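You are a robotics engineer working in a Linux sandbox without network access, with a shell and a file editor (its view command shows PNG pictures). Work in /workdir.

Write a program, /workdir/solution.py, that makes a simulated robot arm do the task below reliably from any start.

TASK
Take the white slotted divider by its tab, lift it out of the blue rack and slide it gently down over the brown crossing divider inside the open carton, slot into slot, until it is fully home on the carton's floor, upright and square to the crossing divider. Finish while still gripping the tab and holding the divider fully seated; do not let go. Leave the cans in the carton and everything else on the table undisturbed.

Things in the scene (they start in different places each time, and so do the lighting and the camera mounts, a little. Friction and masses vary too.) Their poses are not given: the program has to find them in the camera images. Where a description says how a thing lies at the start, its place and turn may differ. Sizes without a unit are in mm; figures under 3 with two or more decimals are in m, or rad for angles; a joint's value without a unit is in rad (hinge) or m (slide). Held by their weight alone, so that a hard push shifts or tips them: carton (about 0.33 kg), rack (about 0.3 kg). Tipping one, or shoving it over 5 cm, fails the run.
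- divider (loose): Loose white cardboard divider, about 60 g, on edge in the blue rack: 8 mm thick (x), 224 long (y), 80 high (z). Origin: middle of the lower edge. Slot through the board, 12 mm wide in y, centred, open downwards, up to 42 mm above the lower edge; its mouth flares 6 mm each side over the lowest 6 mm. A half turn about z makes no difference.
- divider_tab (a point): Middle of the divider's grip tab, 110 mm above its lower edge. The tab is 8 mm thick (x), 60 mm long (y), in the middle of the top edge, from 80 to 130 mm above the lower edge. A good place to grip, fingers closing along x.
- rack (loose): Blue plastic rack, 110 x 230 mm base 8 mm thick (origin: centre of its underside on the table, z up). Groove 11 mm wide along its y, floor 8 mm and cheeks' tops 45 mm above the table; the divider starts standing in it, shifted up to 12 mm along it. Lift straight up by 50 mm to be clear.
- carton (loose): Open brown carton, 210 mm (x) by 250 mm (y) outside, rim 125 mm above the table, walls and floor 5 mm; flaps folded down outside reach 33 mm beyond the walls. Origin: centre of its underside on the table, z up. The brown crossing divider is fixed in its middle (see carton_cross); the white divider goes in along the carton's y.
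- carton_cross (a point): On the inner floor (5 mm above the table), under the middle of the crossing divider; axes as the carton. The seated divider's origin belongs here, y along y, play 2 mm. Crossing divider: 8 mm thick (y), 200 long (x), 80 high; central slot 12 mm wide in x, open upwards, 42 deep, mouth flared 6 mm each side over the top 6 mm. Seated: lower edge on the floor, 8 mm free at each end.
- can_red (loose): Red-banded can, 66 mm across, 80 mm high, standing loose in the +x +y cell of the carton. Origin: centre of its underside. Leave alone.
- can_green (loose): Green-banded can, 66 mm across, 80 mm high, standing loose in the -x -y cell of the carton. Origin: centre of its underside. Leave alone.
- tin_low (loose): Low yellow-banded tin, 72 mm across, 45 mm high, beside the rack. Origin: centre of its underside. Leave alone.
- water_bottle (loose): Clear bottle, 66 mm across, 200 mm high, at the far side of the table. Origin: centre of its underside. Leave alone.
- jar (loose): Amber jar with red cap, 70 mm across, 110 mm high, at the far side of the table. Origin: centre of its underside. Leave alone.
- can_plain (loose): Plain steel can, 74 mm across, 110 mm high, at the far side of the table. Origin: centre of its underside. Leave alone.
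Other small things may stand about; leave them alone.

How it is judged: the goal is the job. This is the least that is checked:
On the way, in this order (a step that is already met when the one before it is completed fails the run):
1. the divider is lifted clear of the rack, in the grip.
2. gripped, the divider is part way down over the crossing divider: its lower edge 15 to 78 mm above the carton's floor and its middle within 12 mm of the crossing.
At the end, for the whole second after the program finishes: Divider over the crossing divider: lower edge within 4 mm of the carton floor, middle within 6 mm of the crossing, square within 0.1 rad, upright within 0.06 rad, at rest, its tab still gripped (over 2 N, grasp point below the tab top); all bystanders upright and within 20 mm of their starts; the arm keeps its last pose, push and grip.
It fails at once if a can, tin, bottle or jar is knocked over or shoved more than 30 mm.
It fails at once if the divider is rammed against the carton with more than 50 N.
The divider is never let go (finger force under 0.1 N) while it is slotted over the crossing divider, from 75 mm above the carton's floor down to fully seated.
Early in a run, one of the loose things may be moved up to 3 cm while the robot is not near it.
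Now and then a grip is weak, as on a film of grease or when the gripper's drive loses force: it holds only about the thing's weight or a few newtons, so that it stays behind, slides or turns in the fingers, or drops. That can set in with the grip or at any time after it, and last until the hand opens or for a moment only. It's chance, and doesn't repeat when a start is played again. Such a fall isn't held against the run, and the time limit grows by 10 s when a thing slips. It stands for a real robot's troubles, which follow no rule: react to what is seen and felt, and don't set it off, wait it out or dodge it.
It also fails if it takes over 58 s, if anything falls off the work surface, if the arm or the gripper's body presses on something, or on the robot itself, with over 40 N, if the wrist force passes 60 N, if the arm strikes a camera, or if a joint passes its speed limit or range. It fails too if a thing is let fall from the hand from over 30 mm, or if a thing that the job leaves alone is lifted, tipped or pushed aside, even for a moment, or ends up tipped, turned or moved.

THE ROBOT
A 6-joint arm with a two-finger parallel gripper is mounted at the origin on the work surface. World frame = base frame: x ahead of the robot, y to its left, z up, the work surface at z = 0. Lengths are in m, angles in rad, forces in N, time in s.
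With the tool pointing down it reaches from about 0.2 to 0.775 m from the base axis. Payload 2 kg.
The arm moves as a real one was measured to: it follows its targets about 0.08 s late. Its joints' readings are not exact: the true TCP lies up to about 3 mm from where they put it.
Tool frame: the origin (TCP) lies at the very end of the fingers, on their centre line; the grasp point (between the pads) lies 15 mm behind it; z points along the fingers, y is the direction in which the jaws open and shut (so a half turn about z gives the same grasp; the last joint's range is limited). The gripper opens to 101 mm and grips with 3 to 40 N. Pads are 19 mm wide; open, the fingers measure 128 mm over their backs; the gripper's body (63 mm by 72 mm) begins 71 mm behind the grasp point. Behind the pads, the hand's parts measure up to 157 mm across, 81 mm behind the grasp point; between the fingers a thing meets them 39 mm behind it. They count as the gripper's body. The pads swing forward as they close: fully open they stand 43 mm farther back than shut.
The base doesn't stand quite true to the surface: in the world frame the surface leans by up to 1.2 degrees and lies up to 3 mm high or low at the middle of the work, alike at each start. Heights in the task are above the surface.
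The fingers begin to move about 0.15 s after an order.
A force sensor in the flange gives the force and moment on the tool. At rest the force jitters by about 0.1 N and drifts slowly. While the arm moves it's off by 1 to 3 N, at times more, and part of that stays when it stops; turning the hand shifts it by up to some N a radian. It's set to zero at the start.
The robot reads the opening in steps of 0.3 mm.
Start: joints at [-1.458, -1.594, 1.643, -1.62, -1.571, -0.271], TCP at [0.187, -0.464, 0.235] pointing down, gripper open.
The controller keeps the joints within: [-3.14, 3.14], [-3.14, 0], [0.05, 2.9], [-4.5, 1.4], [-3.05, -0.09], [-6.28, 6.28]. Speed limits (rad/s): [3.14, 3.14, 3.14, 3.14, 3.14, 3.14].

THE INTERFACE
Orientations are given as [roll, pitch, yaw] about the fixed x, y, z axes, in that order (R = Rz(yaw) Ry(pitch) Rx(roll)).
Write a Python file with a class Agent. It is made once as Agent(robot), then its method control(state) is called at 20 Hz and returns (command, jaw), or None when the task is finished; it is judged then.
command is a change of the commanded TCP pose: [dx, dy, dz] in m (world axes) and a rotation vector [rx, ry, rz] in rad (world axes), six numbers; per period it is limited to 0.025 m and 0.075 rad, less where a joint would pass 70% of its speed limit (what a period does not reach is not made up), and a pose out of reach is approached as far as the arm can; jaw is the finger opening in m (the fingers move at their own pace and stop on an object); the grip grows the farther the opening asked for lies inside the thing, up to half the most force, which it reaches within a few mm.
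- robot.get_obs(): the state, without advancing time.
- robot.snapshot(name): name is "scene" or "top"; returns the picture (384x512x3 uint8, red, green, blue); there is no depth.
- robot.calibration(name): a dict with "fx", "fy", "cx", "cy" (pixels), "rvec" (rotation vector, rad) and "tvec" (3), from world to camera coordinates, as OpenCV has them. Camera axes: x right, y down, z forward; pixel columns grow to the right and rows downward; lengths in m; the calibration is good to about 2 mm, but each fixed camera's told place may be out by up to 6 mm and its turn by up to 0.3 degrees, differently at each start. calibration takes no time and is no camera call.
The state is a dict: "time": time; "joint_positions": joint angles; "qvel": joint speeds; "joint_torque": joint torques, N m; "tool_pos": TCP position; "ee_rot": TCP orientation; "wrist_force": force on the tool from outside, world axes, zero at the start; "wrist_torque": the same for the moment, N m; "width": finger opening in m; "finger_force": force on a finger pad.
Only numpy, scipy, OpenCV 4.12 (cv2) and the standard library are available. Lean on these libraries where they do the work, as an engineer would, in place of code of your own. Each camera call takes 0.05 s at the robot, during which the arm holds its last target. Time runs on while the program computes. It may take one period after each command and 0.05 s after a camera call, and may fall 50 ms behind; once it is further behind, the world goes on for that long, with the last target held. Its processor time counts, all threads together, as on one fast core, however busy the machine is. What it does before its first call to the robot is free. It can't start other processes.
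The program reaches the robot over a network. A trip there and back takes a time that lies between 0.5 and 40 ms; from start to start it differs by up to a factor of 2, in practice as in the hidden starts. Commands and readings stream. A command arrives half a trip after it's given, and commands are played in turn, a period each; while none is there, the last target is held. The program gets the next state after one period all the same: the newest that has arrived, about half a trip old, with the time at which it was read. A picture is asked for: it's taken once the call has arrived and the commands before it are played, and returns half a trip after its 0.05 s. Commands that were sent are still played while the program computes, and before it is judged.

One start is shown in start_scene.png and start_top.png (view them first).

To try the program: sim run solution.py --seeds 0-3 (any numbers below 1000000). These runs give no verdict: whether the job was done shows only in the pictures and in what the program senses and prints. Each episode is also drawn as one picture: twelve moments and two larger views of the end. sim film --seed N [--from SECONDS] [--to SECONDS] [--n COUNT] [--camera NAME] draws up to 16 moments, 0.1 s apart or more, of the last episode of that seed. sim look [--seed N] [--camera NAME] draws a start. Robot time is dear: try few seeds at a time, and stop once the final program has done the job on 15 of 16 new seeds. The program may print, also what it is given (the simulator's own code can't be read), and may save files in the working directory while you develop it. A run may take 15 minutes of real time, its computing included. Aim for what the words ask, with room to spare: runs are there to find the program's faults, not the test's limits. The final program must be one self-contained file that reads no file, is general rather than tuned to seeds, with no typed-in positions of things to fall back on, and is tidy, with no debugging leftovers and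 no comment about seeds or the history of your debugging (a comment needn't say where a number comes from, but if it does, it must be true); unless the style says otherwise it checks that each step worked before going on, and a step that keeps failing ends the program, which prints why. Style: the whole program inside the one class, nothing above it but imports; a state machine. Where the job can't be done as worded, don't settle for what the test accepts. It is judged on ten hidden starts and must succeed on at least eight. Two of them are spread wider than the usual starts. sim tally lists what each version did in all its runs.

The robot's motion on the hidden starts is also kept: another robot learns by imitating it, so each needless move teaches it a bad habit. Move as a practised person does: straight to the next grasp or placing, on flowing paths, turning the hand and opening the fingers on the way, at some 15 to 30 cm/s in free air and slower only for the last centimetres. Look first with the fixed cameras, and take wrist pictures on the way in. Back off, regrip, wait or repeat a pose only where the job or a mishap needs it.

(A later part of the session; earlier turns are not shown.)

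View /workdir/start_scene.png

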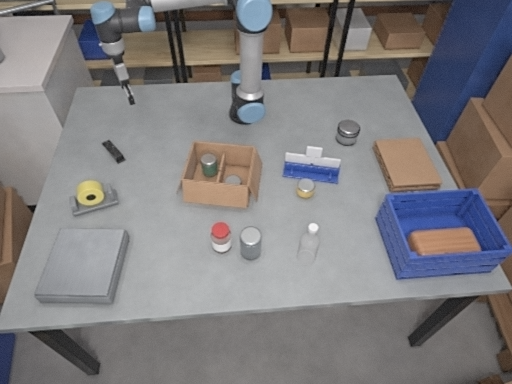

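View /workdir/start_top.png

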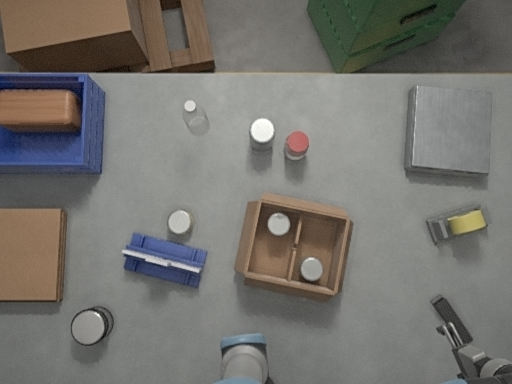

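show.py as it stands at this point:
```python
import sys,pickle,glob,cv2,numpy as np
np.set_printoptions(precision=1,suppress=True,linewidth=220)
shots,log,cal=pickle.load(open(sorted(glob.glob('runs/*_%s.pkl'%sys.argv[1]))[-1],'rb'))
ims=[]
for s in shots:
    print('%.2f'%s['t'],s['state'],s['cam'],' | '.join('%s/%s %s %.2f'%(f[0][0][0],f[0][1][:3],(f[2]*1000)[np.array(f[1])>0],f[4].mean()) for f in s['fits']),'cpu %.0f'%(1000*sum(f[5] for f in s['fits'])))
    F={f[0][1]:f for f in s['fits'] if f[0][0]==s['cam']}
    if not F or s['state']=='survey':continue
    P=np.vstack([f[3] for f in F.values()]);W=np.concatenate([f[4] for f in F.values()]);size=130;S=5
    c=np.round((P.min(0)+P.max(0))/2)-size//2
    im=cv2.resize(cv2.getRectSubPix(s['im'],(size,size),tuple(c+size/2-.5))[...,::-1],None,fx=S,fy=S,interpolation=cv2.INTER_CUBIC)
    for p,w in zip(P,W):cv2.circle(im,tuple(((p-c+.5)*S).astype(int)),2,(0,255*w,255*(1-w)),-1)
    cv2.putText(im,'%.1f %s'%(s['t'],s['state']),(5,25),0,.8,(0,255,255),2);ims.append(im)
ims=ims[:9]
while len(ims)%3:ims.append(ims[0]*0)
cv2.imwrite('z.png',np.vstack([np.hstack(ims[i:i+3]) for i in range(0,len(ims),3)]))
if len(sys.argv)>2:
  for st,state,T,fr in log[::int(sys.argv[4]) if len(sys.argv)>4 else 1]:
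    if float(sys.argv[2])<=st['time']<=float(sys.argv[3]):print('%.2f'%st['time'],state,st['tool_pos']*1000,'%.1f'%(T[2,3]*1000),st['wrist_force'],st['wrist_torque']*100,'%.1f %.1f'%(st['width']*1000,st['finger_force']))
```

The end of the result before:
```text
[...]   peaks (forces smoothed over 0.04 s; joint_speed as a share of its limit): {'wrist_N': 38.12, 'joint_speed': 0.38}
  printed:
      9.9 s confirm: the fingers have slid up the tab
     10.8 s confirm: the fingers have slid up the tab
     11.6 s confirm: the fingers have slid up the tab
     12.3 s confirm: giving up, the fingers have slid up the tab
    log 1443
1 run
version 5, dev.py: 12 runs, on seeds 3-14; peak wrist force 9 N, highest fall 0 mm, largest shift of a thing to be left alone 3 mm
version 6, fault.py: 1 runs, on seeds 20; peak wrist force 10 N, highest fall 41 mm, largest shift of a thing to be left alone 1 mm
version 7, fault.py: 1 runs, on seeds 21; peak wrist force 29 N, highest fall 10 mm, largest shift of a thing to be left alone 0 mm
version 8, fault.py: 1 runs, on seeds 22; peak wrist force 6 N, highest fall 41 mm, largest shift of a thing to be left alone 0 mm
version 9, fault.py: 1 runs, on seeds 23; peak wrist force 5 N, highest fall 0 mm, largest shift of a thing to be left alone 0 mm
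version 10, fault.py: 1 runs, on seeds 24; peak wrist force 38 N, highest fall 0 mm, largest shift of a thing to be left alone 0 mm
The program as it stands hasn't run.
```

```bash
cd /workdir; python3 show.py 1443 9.3 12 1; python3 show.py 30366 8.3 10 1;  python3 show.py 31409 7.5 11 2; ls pics | tail -8
```

View /workdir/z.png

```text
0.00 survey top  cpu 0
0.05 survey scene t/car [-1.5 -0.5  6.7] 0.67 | t/car [-0. -0.  0.] 0.67 | s/car [  8.1  -6.5 -11.1] 0.52 | t/div [  5.3   0.2 -23.1] 0.83 | t/div [ 0.  0. -0.] 0.83 | s/div [-2.   0.3  2.7] 0.68 cpu 36
3.48 sight scene s/fin [2.5 1.9] 0.92 | s/div [ 1.6 -1.2 28.8] 0.50 | s/div [ 1.4 -1.1 26.4] 0.50 cpu 8
4.24 grip scene s/car [-0.6 -0.  -6. ] 0.58 | s/car [-0.6 -0.  -6. ] 0.58 cpu 24
4.99 lift scene s/fin [-1.2 -1.1] 0.95 | s/div [ -0.1   0.1 -11.1] 0.52 | s/div [ -0.1   0.1 -11.1] 0.52 | s/div [ -0.1   0.1 -11.1] 0.52 cpu 8
7.14 aim scene s/fin [ 0.8 -0.6] 0.86 | s/div [ 1.3 -0.9  5.3] 0.47 | s/div [ 1.3 -0.9  5.3] 0.47 | s/div [ 1.3 -0.9  5.3] 0.47 | s/car [-0.7 -0.2 -6.1] 0.49 | s/car [-0.7 -0.2 -6.1] 0.49 cpu 20
9.84 confirm scene s/div [ 1.2  1.5 -3.2] 0.67 | s/div [ 1.2  1.5 -3.2] 0.67 | s/div [ 1.2  1.5 -3.2] 0.67 cpu 4
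10.79 confirm scene s/div [ 2.  -0.8  3.4] 0.65 | s/div [ 2.  -0.8  3.4] 0.65 | s/div [ 2.  -0.8  3.4] 0.65 cpu 7
11.55 confirm scene s/div [ 0.5 -0.6  1.3] 0.67 | s/div [ 0.5 -0.6  1.3] 0.67 | s/div [ 0.5 -0.6  1.3] 0.67 cpu 8
12.30 confirm scene s/div [-1.2 -0.3  0.1] 0.66 | s/div [-1.2 -0.3  0.1] 0.66 | s/div [-1.2 -0.3  0.1] 0.66 cpu 8
9.34 insert [ 430.3 -117.8  122.4] 121.5 [-0.1  1.1 -0.5] [ 0.4 -0.5  1.9] 7.1 17.1
9.39 insert [ 430.3 -117.8  122. ] 121.3 [-0.7  0.9 -0. ] [ 1.7 -2.3  0.8] 7.1 17.1
9.44 insert [ 430.3 -117.8  121.6] 121.0 [-0.3  0.8  0. ] [ 0.7 -0.1  0.4] 7.1 17.1
9.49 insert [ 430.3 -117.8  121.3] 120.8 [-0.5  0.9  0.4] [ 1.3 -0.   2.3] 7.1 17.1
9.54 insert [ 430.3 -117.8  121.1] 120.5 [0.1 0.6 0.2] [ 2.  -0.7 -0.6] 7.1 17.1
9.59 insert [ 430.3 -117.8  120.8] 120.3 [-0.2  0.8  0.2] [ 5.5 -0.3  2. ] 7.1 17.2
9.64 insert [ 430.3 -117.8  120.6] 120.0 [0.1 1.1 0.9] [14.3  1.9 -1.3] 7.1 17.3
9.69 insert [ 430.4 -117.7  120.4] 120.0 [-0.2  2.4  4.8] [52.   7.2 -1.7] 7.1 17.8
9.74 insert [ 430.5 -117.7  120.4] 120.0 [-0.5  3.2  7.1] [67.5 15.9  0.8] 7.1 18.1
9.79 insert [ 430.6 -117.8  120.4] 120.0 [-0.9  3.2  7. ] [69.3 19.6  1.6] 7.1 18.1
9.84 deepen [ 430.6 -117.8  120.4] 120.0 [-1.   3.2  6.9] [67.7 20.6  0.6] 7.1 18.1
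9.94 deepen [ 430.6 -117.8  120.4] 120.0 [-0.9  3.4  6.8] [68.3 19.3  1.2] 7.1 18.1
9.99 deepen [ 430.6 -117.8  120.4] 120.0 [-0.7  3.2  6.5] [67.9 18.8  0.6] 7.1 18.1
10.04 deepen [ 430.6 -117.8  120.4] 120.0 [-1.   3.5  6.8] [67.8 19.   1.7] 7.1 18.1
10.09 deepen [ 430.6 -117.8  120.4] 120.0 [-0.8  3.2  6.7] [66.1 22.1  0.6] 7.1 18.1
10.14 deepen [ 430.6 -117.8  120.4] 120.0 [-0.7  3.2  6.5] [65.3 19.2  0.4] 7.1 16.5
10.19 deepen [ 430.6 -117.8  120.4] 119.5 [-1.   3.1  6.4] [65.  19.3  1. ] 7.1 16.5
10.24 deepen [ 430.6 -117.8  120.3] 118.7 [-1.1  3.7  8.1] [77.4 22.3  2.1] 7.1 16.7
10.29 deepen [ 430.8 -117.8  120.2] 118.0 [-1.3  5.5 15.6] [132.9  36.9   1.8] 7.1 17.2
10.34 deepen [ 431.2 -117.8  120.1] 117.3 [-1.8  7.5 25.1] [205.6  58.4   3. ] 7.1 17.9
10.39 deepen [ 431.6 -117.9  119.9] 117.3 [-1.4  9.  30.2] [251.7  46.2   2.2] 7.1 18.0
10.44 deepen [ 431.9 -117.9  119.7] 117.3 [-1.8  8.8 36. ] [268.2  53.2   0.3] 7.4 18.9
10.49 deepen [ 432.1 -118.   119.6] 117.3 [-1.6  9.8 37.9] [293.2  52.2   1.1] 7.4 19.0
10.54 deepen [ 432.1 -118.   119.6] 117.3 [-1.9  9.6 37.3] [290.9  54.2   1.9] 7.4 19.0
10.59 deepen [ 432.1 -118.   119.6] 117.3 [-1.9  9.6 37. ] [288.8  55.4   2.6] 7.4 19.0
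10.64 deepen [ 432.1 -118.   119.6] 117.3 [-1.8  9.8 37.2] [289.4  53.7   1.1] 7.4 19.0
10.69 deepen [ 432.1 -118.   119.6] 117.3 [-1.6  9.7 37.2] [291.2  53.4   2.3] 7.4 19.0
10.74 deepen [ 432.1 -118.   119.6] 117.3 [-1.7  9.6 37. ] [288.5  53.9   1.5] 7.4 19.0
10.79 deepen [ 432.1 -118.   119.6] 117.3 [-1.9  9.6 37. ] [288.8  54.8   1.1] 7.4 19.0
10.90 deepen [ 432.1 -118.   119.6] 117.3 [-1.6  9.7 36.9] [290.7  54.8  -0.2] 7.4 19.0
10.95 deepen [ 432.1 -118.   119.6] 117.3 [-1.6 10.  36.8] [290.4  56.1  -1.9] 7.4 19.0
11.00 deepen [ 432.1 -118.   119.6] 117.3 [-1.6  9.8 37.1] [288.8  55.    0.4] 7.4 19.0
11.05 deepen [ 432.1 -118.   119.6] 117.3 [-1.7  9.7 37.3] [289.8  54.4   0.5] 7.4 19.0
11.10 deepen [ 432.1 -118.   119.6] 117.3 [-1.7  9.8 37. ] [289.8  54.3   1.7] 7.4 19.0
11.15 deepen [ 432.1 -118.   119.6] 117.3 [-1.4  9.8 37.2] [290.5  55.4   0.2] 7.4 19.0
11.20 deepen [ 432.1 -118.   119.6] 117.3 [-1.8  9.7 37.3] [291.3  53.5   0.8] 7.4 19.0
11.25 deepen [ 432.1 -118.   119.6] 117.3 [-1.8  9.4 37.1] [291.6  54.3   1.1] 7.4 19.0
11.30 deepen [ 432.1 -118.   119.6] 117.3 [-1.8  9.7 37.1] [290.1  53.7   1.1] 7.4 19.0
11.35 deepen [ 432.1 -118.   119.6] 117.3 [-1.8  9.6 37.2] [289.9  55.4   1.4] 7.4 19.0
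11.40 deepen [ 432.1 -118.   119.6] 117.3 [-1.5  9.6 37. ] [289.4  53.5   0.2] 7.4 19.0
11.45 deepen [ 432.1 -118.   119.6] 117.3 [-1.5  9.9 37.2] [289.9  53.5   0.2] 7.4 19.0
11.50 deepen [ 432.1 -118.   119.6] 117.3 [-1.8  9.7 37.1] [288.9  53.9   0.1] 7.4 19.0
11.55 deepen [ 432.1 -118.   119.6] 117.3 [-1.7  9.6 37.3] [288.9  53.    1.5] 7.4 19.0
11.65 deepen [ 432.1 -118.   119.6] 117.3 [-1.6  9.7 37.1] [290.7  54.1   0.8] 7.4 19.0
11.70 deepen [ 432.1 -118.   119.6] 117.3 [-1.7  9.9 37.2] [292.   54.3  -0.7] 7.4 19.0
11.75 deepen [ 432.1 -118.   119.6] 117.3 [-1.5  9.7 37.2] [291.2  55.6   0.3] 7.4 19.0
11.80 deepen [ 432.1 -118.   119.6] 117.3 [-1.7  9.7 37.2] [291.5  53.9  -1. ] 7.4 19.0
11.85 deepen [ 432.1 -118.   119.6] 117.3 [-1.5  9.8 37.2] [290.2  53.2   0.4] 7.4 19.0
11.90 deepen [ 432.1 -118.   119.6] 117.3 [-1.4 10.1 37.2] [291.1  54.    1.2] 7.4 19.0
11.95 deepen [ 432.1 -118.   119.6] 117.3 [-1.7  9.6 37.1] [290.3  54.1   2.2] 7.4 19.0
12.00 deepen [ 432.1 -118.   119.6] 117.3 [-1.6  9.5 36.9] [288.9  55.5  -0.1] 7.4 19.0
0.00 survey top  cpu 0
0.05 survey scene t/car [ 4.4  1.6 56. ] 0.57 | t/car [0.  0.1 0.4] 0.54 | s/car [-4.1 -3.3  3.3] 0.59 | t/div [  0.3 -10.1  34.4] 0.91 | t/div [ 0. -0.  0.] 0.91 | s/div [-0.6 -0.9  1.9] 0.83 cpu 44
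2.30 sight scene s/fin [ 1.1 -5.4] 0.94 | s/div [-0.1 -0.1  1.2] 0.82 | s/div [-0.1 -0.1  1.2] 0.82 cpu 8
3.20 grip scene s/car [0.  0.1 2.7] 0.58 | s/car [0.  0.1 2.7] 0.58 cpu 20
3.95 lift scene s/fin [0.6 0.6] 0.95 | s/div [ 0.  -0.5  1.1] 0.66 | s/div [ 0.  -0.5  1.1] 0.66 | s/div [ 0.  -0.5  1.1] 0.66 cpu 12
6.55 aim scene s/fin [0.9 4.2] 0.89 | s/div [-2.7 -0.6 -6.5] 0.82 | s/div [-2.7 -0.6 -6.5] 0.82 | s/div [-2.7 -0.6 -6.5] 0.82 | s/car [ 0.8 -0.2  4. ] 0.48 | s/car [ 0.8 -0.2  4. ] 0.48 cpu 23
9.46 confirm scene s/div [ 0.6 -5.7  5.1] 0.78 | s/div [ 0.6 -5.7  5.1] 0.78 | s/div [ 0.  -0.   0.2] 0.77 cpu 8
8.31 insert [492.6 295.2 114.9] 107.4 [ 0.6 -0.6 -0.4] [ 2.2 -3.4 -2.7] 7.4 17.4
8.36 insert [492.6 295.2 111.9] 104.9 [ 0.8 -1.5  0.2] [ 4.  -1.  -4.1] 11.6 0.0
8.41 insert [492.6 295.1 109. ] 102.9 [ 0.5 -1.   0.1] [ 3.7 -0.9 -1.9] 11.9 0.0
8.46 insert [492.5 295.1 106.3] 101.3 [ 0.5 -1.3  0.5] [ 4.4 -3.  -3.5] 11.9 0.0
8.51 insert [492.5 295.1 104. ] 100.0 [ 0.8 -0.9  0.8] [ 1.6 -0.  -3.5] 11.9 0.0
8.56 insert [492.6 295.1 102.2] 100.0 [-2.1 -3.1 28.5] [-99.1  88.   -9.7] 7.7 17.6
8.61 insert [493.4 295.  102. ] 100.0 [-4.3 -7.4 29. ] [-191.6  185.4   -8.8] 7.7 17.5
8.66 insert [493.6 294.9 102. ] 100.0 [-4.8 -7.3 28.9] [-195.1  209.3   -6.7] 7.7 17.8
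8.71 insert [493.6 294.9 102.1] 100.1 [-5.  -7.4 27.9] [-192.   208.6   -6.3] 7.7 17.7
8.76 insert [493.6 295.  102.1] 100.2 [-4.8 -7.3 27.4] [-188.6  204.5   -6.8] 7.7 17.6
8.81 insert [493.6 295.  102.1] 100.3 [-5.  -6.9 26.2] [-178.7  196.7   -8.1] 7.7 17.4
8.86 insert [493.5 295.  102.1] 100.4 [-4.2 -6.7 25. ] [-172.1  190.9   -8.7] 7.7 17.1
8.91 insert [493.5 295.  102.1] 100.5 [-4.5 -6.3 23.9] [-164.2  182.5   -8.2] 7.7 16.9
8.96 insert [493.4 295.  102.1] 100.6 [-4.1 -5.8 22.8] [-155.9  174.1   -7.6] 7.7 16.6
9.01 insert [493.4 295.  102.2] 100.7 [-3.7 -5.2 21.5] [-146.5  166.5   -6.1] 7.7 16.4
9.06 insert [493.4 295.  102.2] 100.8 [-3.8 -5.2 20.6] [-140.8  158.2   -8.4] 7.7 16.2
9.11 insert [493.3 295.  102.2] 100.9 [-3.5 -5.  19.3] [-132.8  150.4   -7.4] 7.7 16.0
9.16 insert [493.3 295.  102.2] 101.0 [-2.9 -4.8 18.4] [-124.8  140.2   -8.5] 7.7 15.8
9.21 insert [493.2 295.  102.2] 101.1 [-3.1 -4.3 17.1] [-116.   130.9   -6.7] 7.7 15.9
9.26 insert [493.2 295.  102.2] 101.2 [-2.7 -3.9 16.2] [-108.9  121.2   -9.1] 7.7 15.9
9.31 insert [493.2 295.  102.3] 101.3 [-2.4 -4.  15. ] [-98.4 112.1  -8.4] 7.7 16.0
9.36 insert [493.1 295.  102.3] 101.4 [-1.8 -3.8 13.8] [-94.  101.6  -8.2] 7.4 16.1
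9.41 insert [493.1 295.  102.3] 101.5 [-1.5 -3.6 12.9] [-86.2  90.4 -10.7] 7.4 16.2
9.46 None [493.  295.  102.3] 101.5 [-1.6 -3.3 11.8] [-78.2  81.   -7.7] 7.4 16.2
0.00 survey top  cpu 0
0.05 survey scene t/car [ 3.7  2.1 19.1] 0.73 | t/car [0.  0.  0.3] 0.73 | s/car [-1.3  7.8 -5. ] 0.62 | t/div [  0.3   0.3 -19.9] 0.90 | t/div [ 0.   0.1 -0. ] 0.90 | s/div [-2.1  0.7 -0.8] 0.56 cpu 36
3.49 sight scene s/fin [-1.2  2.2] 0.63 | s/div [-0.3 -0.1 -1.6] 0.53 | s/div [-0.3 -0.1 -1.6] 0.53 cpu 7
4.39 grip scene s/car [ 0.   0.1 -3.1] 0.62 | s/car [ 0.   0.1 -3.1] 0.62 cpu 16
5.14 lift scene s/fin [4.1 1.2] 0.61 | s/div [ 0.6 -1.2  6.7] 0.50 | s/div [ 0.6 -1.2  6.7] 0.50 | s/div [ 0.6 -1.2  6.7] 0.50 cpu 11
7.25 aim scene s/fin [0.1 0.4] 0.97 | s/div [ 0.3 -1.2 -0.9] 0.70 | s/div [ 0.3 -1.2 -0.9] 0.70 | s/div [ 0.3 -1.2 -0.9] 0.70 | s/car [-0.8 -0.3 -1.8] 0.46 | s/car [-0.8 -0.3 -1.8] 0.46 cpu 24
8.85 recover scene s/div [  9.7 -14.3   9.7] 0.31 | s/div [-1.6  1.9  2.2] 0.75 cpu 4
9.35 sight scene s/fin [1.9 1.2] 0.80 | s/div [-1.6  1.3  4. ] 0.73 | s/div [-1.6  1.3  4. ] 0.73 cpu 4
10.26 grip scene s/car [ 0.4  0.4 -4.7] 0.55 | s/car [ 0.4  0.4 -4.7] 0.55 cpu 20
10.81 confirm scene s/div [-0.3  1.   0.2] 0.72 | s/div [-0.3  1.   0.2] 0.72 | s/div [-0.3  1.   0.2] 0.72 cpu 8
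7.55 insert [543.7 -63.6 218.8] 206.2 [-1.5  0.6 -0. ] [ 0.1  2.  -1.5] 7.7 11.3
7.65 insert [543.6 -63.7 208.7] 196.2 [-0.8  1.1 -0.8] [ 1.4 -0.4 -0.5] 7.7 11.3
7.75 insert [543.6 -63.7 198.7] 186.2 [-0.5  1.3  0.3] [ 1.3 -1.1  1.4] 7.7 11.3
7.85 insert [543.6 -63.7 188.7] 176.2 [-0.6  0.1  0.2] [-0.2 -0.4 -2.7] 7.7 11.3
7.95 insert [543.6 -63.8 178.7] 166.5 [-0.7  0.7  0.7] [ 0.2 -0.3  0.3] 7.7 11.3
8.05 insert [543.5 -63.8 168.9] 157.8 [-0.4  0.8  0.7] [ 1.9 -2.4  1.3] 7.7 11.3
8.15 insert [543.5 -63.8 160. ] 150.0 [-0.5  0.6  0.9] [-0.4 -1.5  0.4] 11.9 0.0
8.25 insert [543.5 -63.8 151.9] 143.5 [0.1 1.1 1.1] [ 1.5 -2.6  3.4] 11.9 0.0
8.35 recover [543.4 -63.8 145. ] 140.8 [-0.4  0.1 -0.2] [-0.3 -0.4  0.4] 0.9 0.0
8.45 recover [543.3 -63.8 141. ] 140.8 [-1.   0.5 -0.5] [ 2.8  3.1 -0.9] -0.0 0.0
8.55 recover [543.4 -63.9 140.8] 140.8 [-1.1  0.3 -0. ] [-0.4  1.  -1.3] 5.1 0.0
8.65 recover [543.5 -63.9 140.8] 140.8 [-0.9 -0.1  0. ] [-0.4 -0.4 -1.2] 17.6 0.0
8.75 recover [543.5 -63.9 140.8] 140.8 [-1.1  0.2  0.1] [ 1.   1.8 -1.2] 30.4 0.0
8.85 reach [543.5 -63.9 140.8] 141.5 [-0.9  0.3  0.1] [ 0.7  0.3 -3. ] 36.1 0.0
9.00 reach [543.4 -63.8 141.3] 147.3 [-0.2  0.1 -0.6] [ 1.2  1.3 -1.2] 36.1 0.0
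9.10 reach [543.3 -63.8 145.7] 158.9 [-0.3 -0.  -0.6] [ 2.9 -0.6  0.9] 36.1 0.0
9.20 reach [543.4 -63.8 155.7] 171.4 [ 0.3  1.1 -0.1] [0.3 0.5 0. ] 36.1 0.0
9.30 reach [543.6 -63.8 168.3] 177.9 [-0.1  0.6 -0.3] [ 1.6  0.9 -0.2] 36.1 0.0
9.46 grip [543.8 -63.6 177.7] 170.9 [0.1 0.  1.1] [-0.4  0.4  1.7] 36.1 0.0
9.56 grip [543.5 -63.4 172.9] 158.1 [-0.6  0.6  1.3] [ 0.8 -1.3  1.9] 36.1 0.0
9.66 grip [543.  -63.2 161.6] 144.1 [0.4 0.5 0.5] [ 0.9 -0.6 -0.2] 36.1 0.0
9.76 grip [542.5 -62.9 147.6] 130.0 [-0.9 -0.3  1. ] [ 1.2  0.5 -0.6] 36.1 0.0
9.86 grip [542.2 -62.8 133.5] 115.9 [-1.4  0.3  1.2] [-0.3 -0.2 -0.4] 36.1 0.0
9.96 grip [542.  -62.8 119.5] 103.8 [-0.2 -0.3  0.8] [-0.5 -1.8 -2.2] 36.1 0.0
10.06 grip [541.8 -62.8 106.7] 97.8 [0.5 0.1 0.2] [-1. -2.  0.] 36.1 0.0
10.16 grip [541.6 -62.7  99.1] 97.0 [-0.2  1.  -0.4] [ 1.5 -1.   0.4] 36.1 0.0
10.26 grip [541.7 -62.8  97. ] 97.0 [-0.4  0.4  0.1] [-1.1 -0.3  0.4] 36.1 0.0
10.41 grip [541.8 -62.8  97. ] 97.0 [-0.3  0.1  0.3] [-0.6 -1.3 -1.3] 24.7 0.0
10.51 grip [541.8 -62.8  97. ] 97.0 [-0.2  0.   0.2] [-1.  -2.4 -0.2] 11.9 0.0
10.61 insert [542.  -62.8  97.1] 96.5 [-0.2  0.1  2.5] [ 2.9 -6.6 -1. ] 7.4 18.1
10.71 insert [542.1 -62.8  97. ] 96.5 [-0.9  1.   7.2] [25.7 23.6  1.9] 7.4 18.8
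10.81 None [542.  -62.7  96.7] 96.5 [-0.1 -0.1  1.9] [-2.4 -9.3 -1.1] 7.4 16.3
film_38_7.png
film_38_8.png
film_38_9.png
film_39_20.png
film_40_21.png
film_41_22.png
film_42_23.png
film_43_24.png
```

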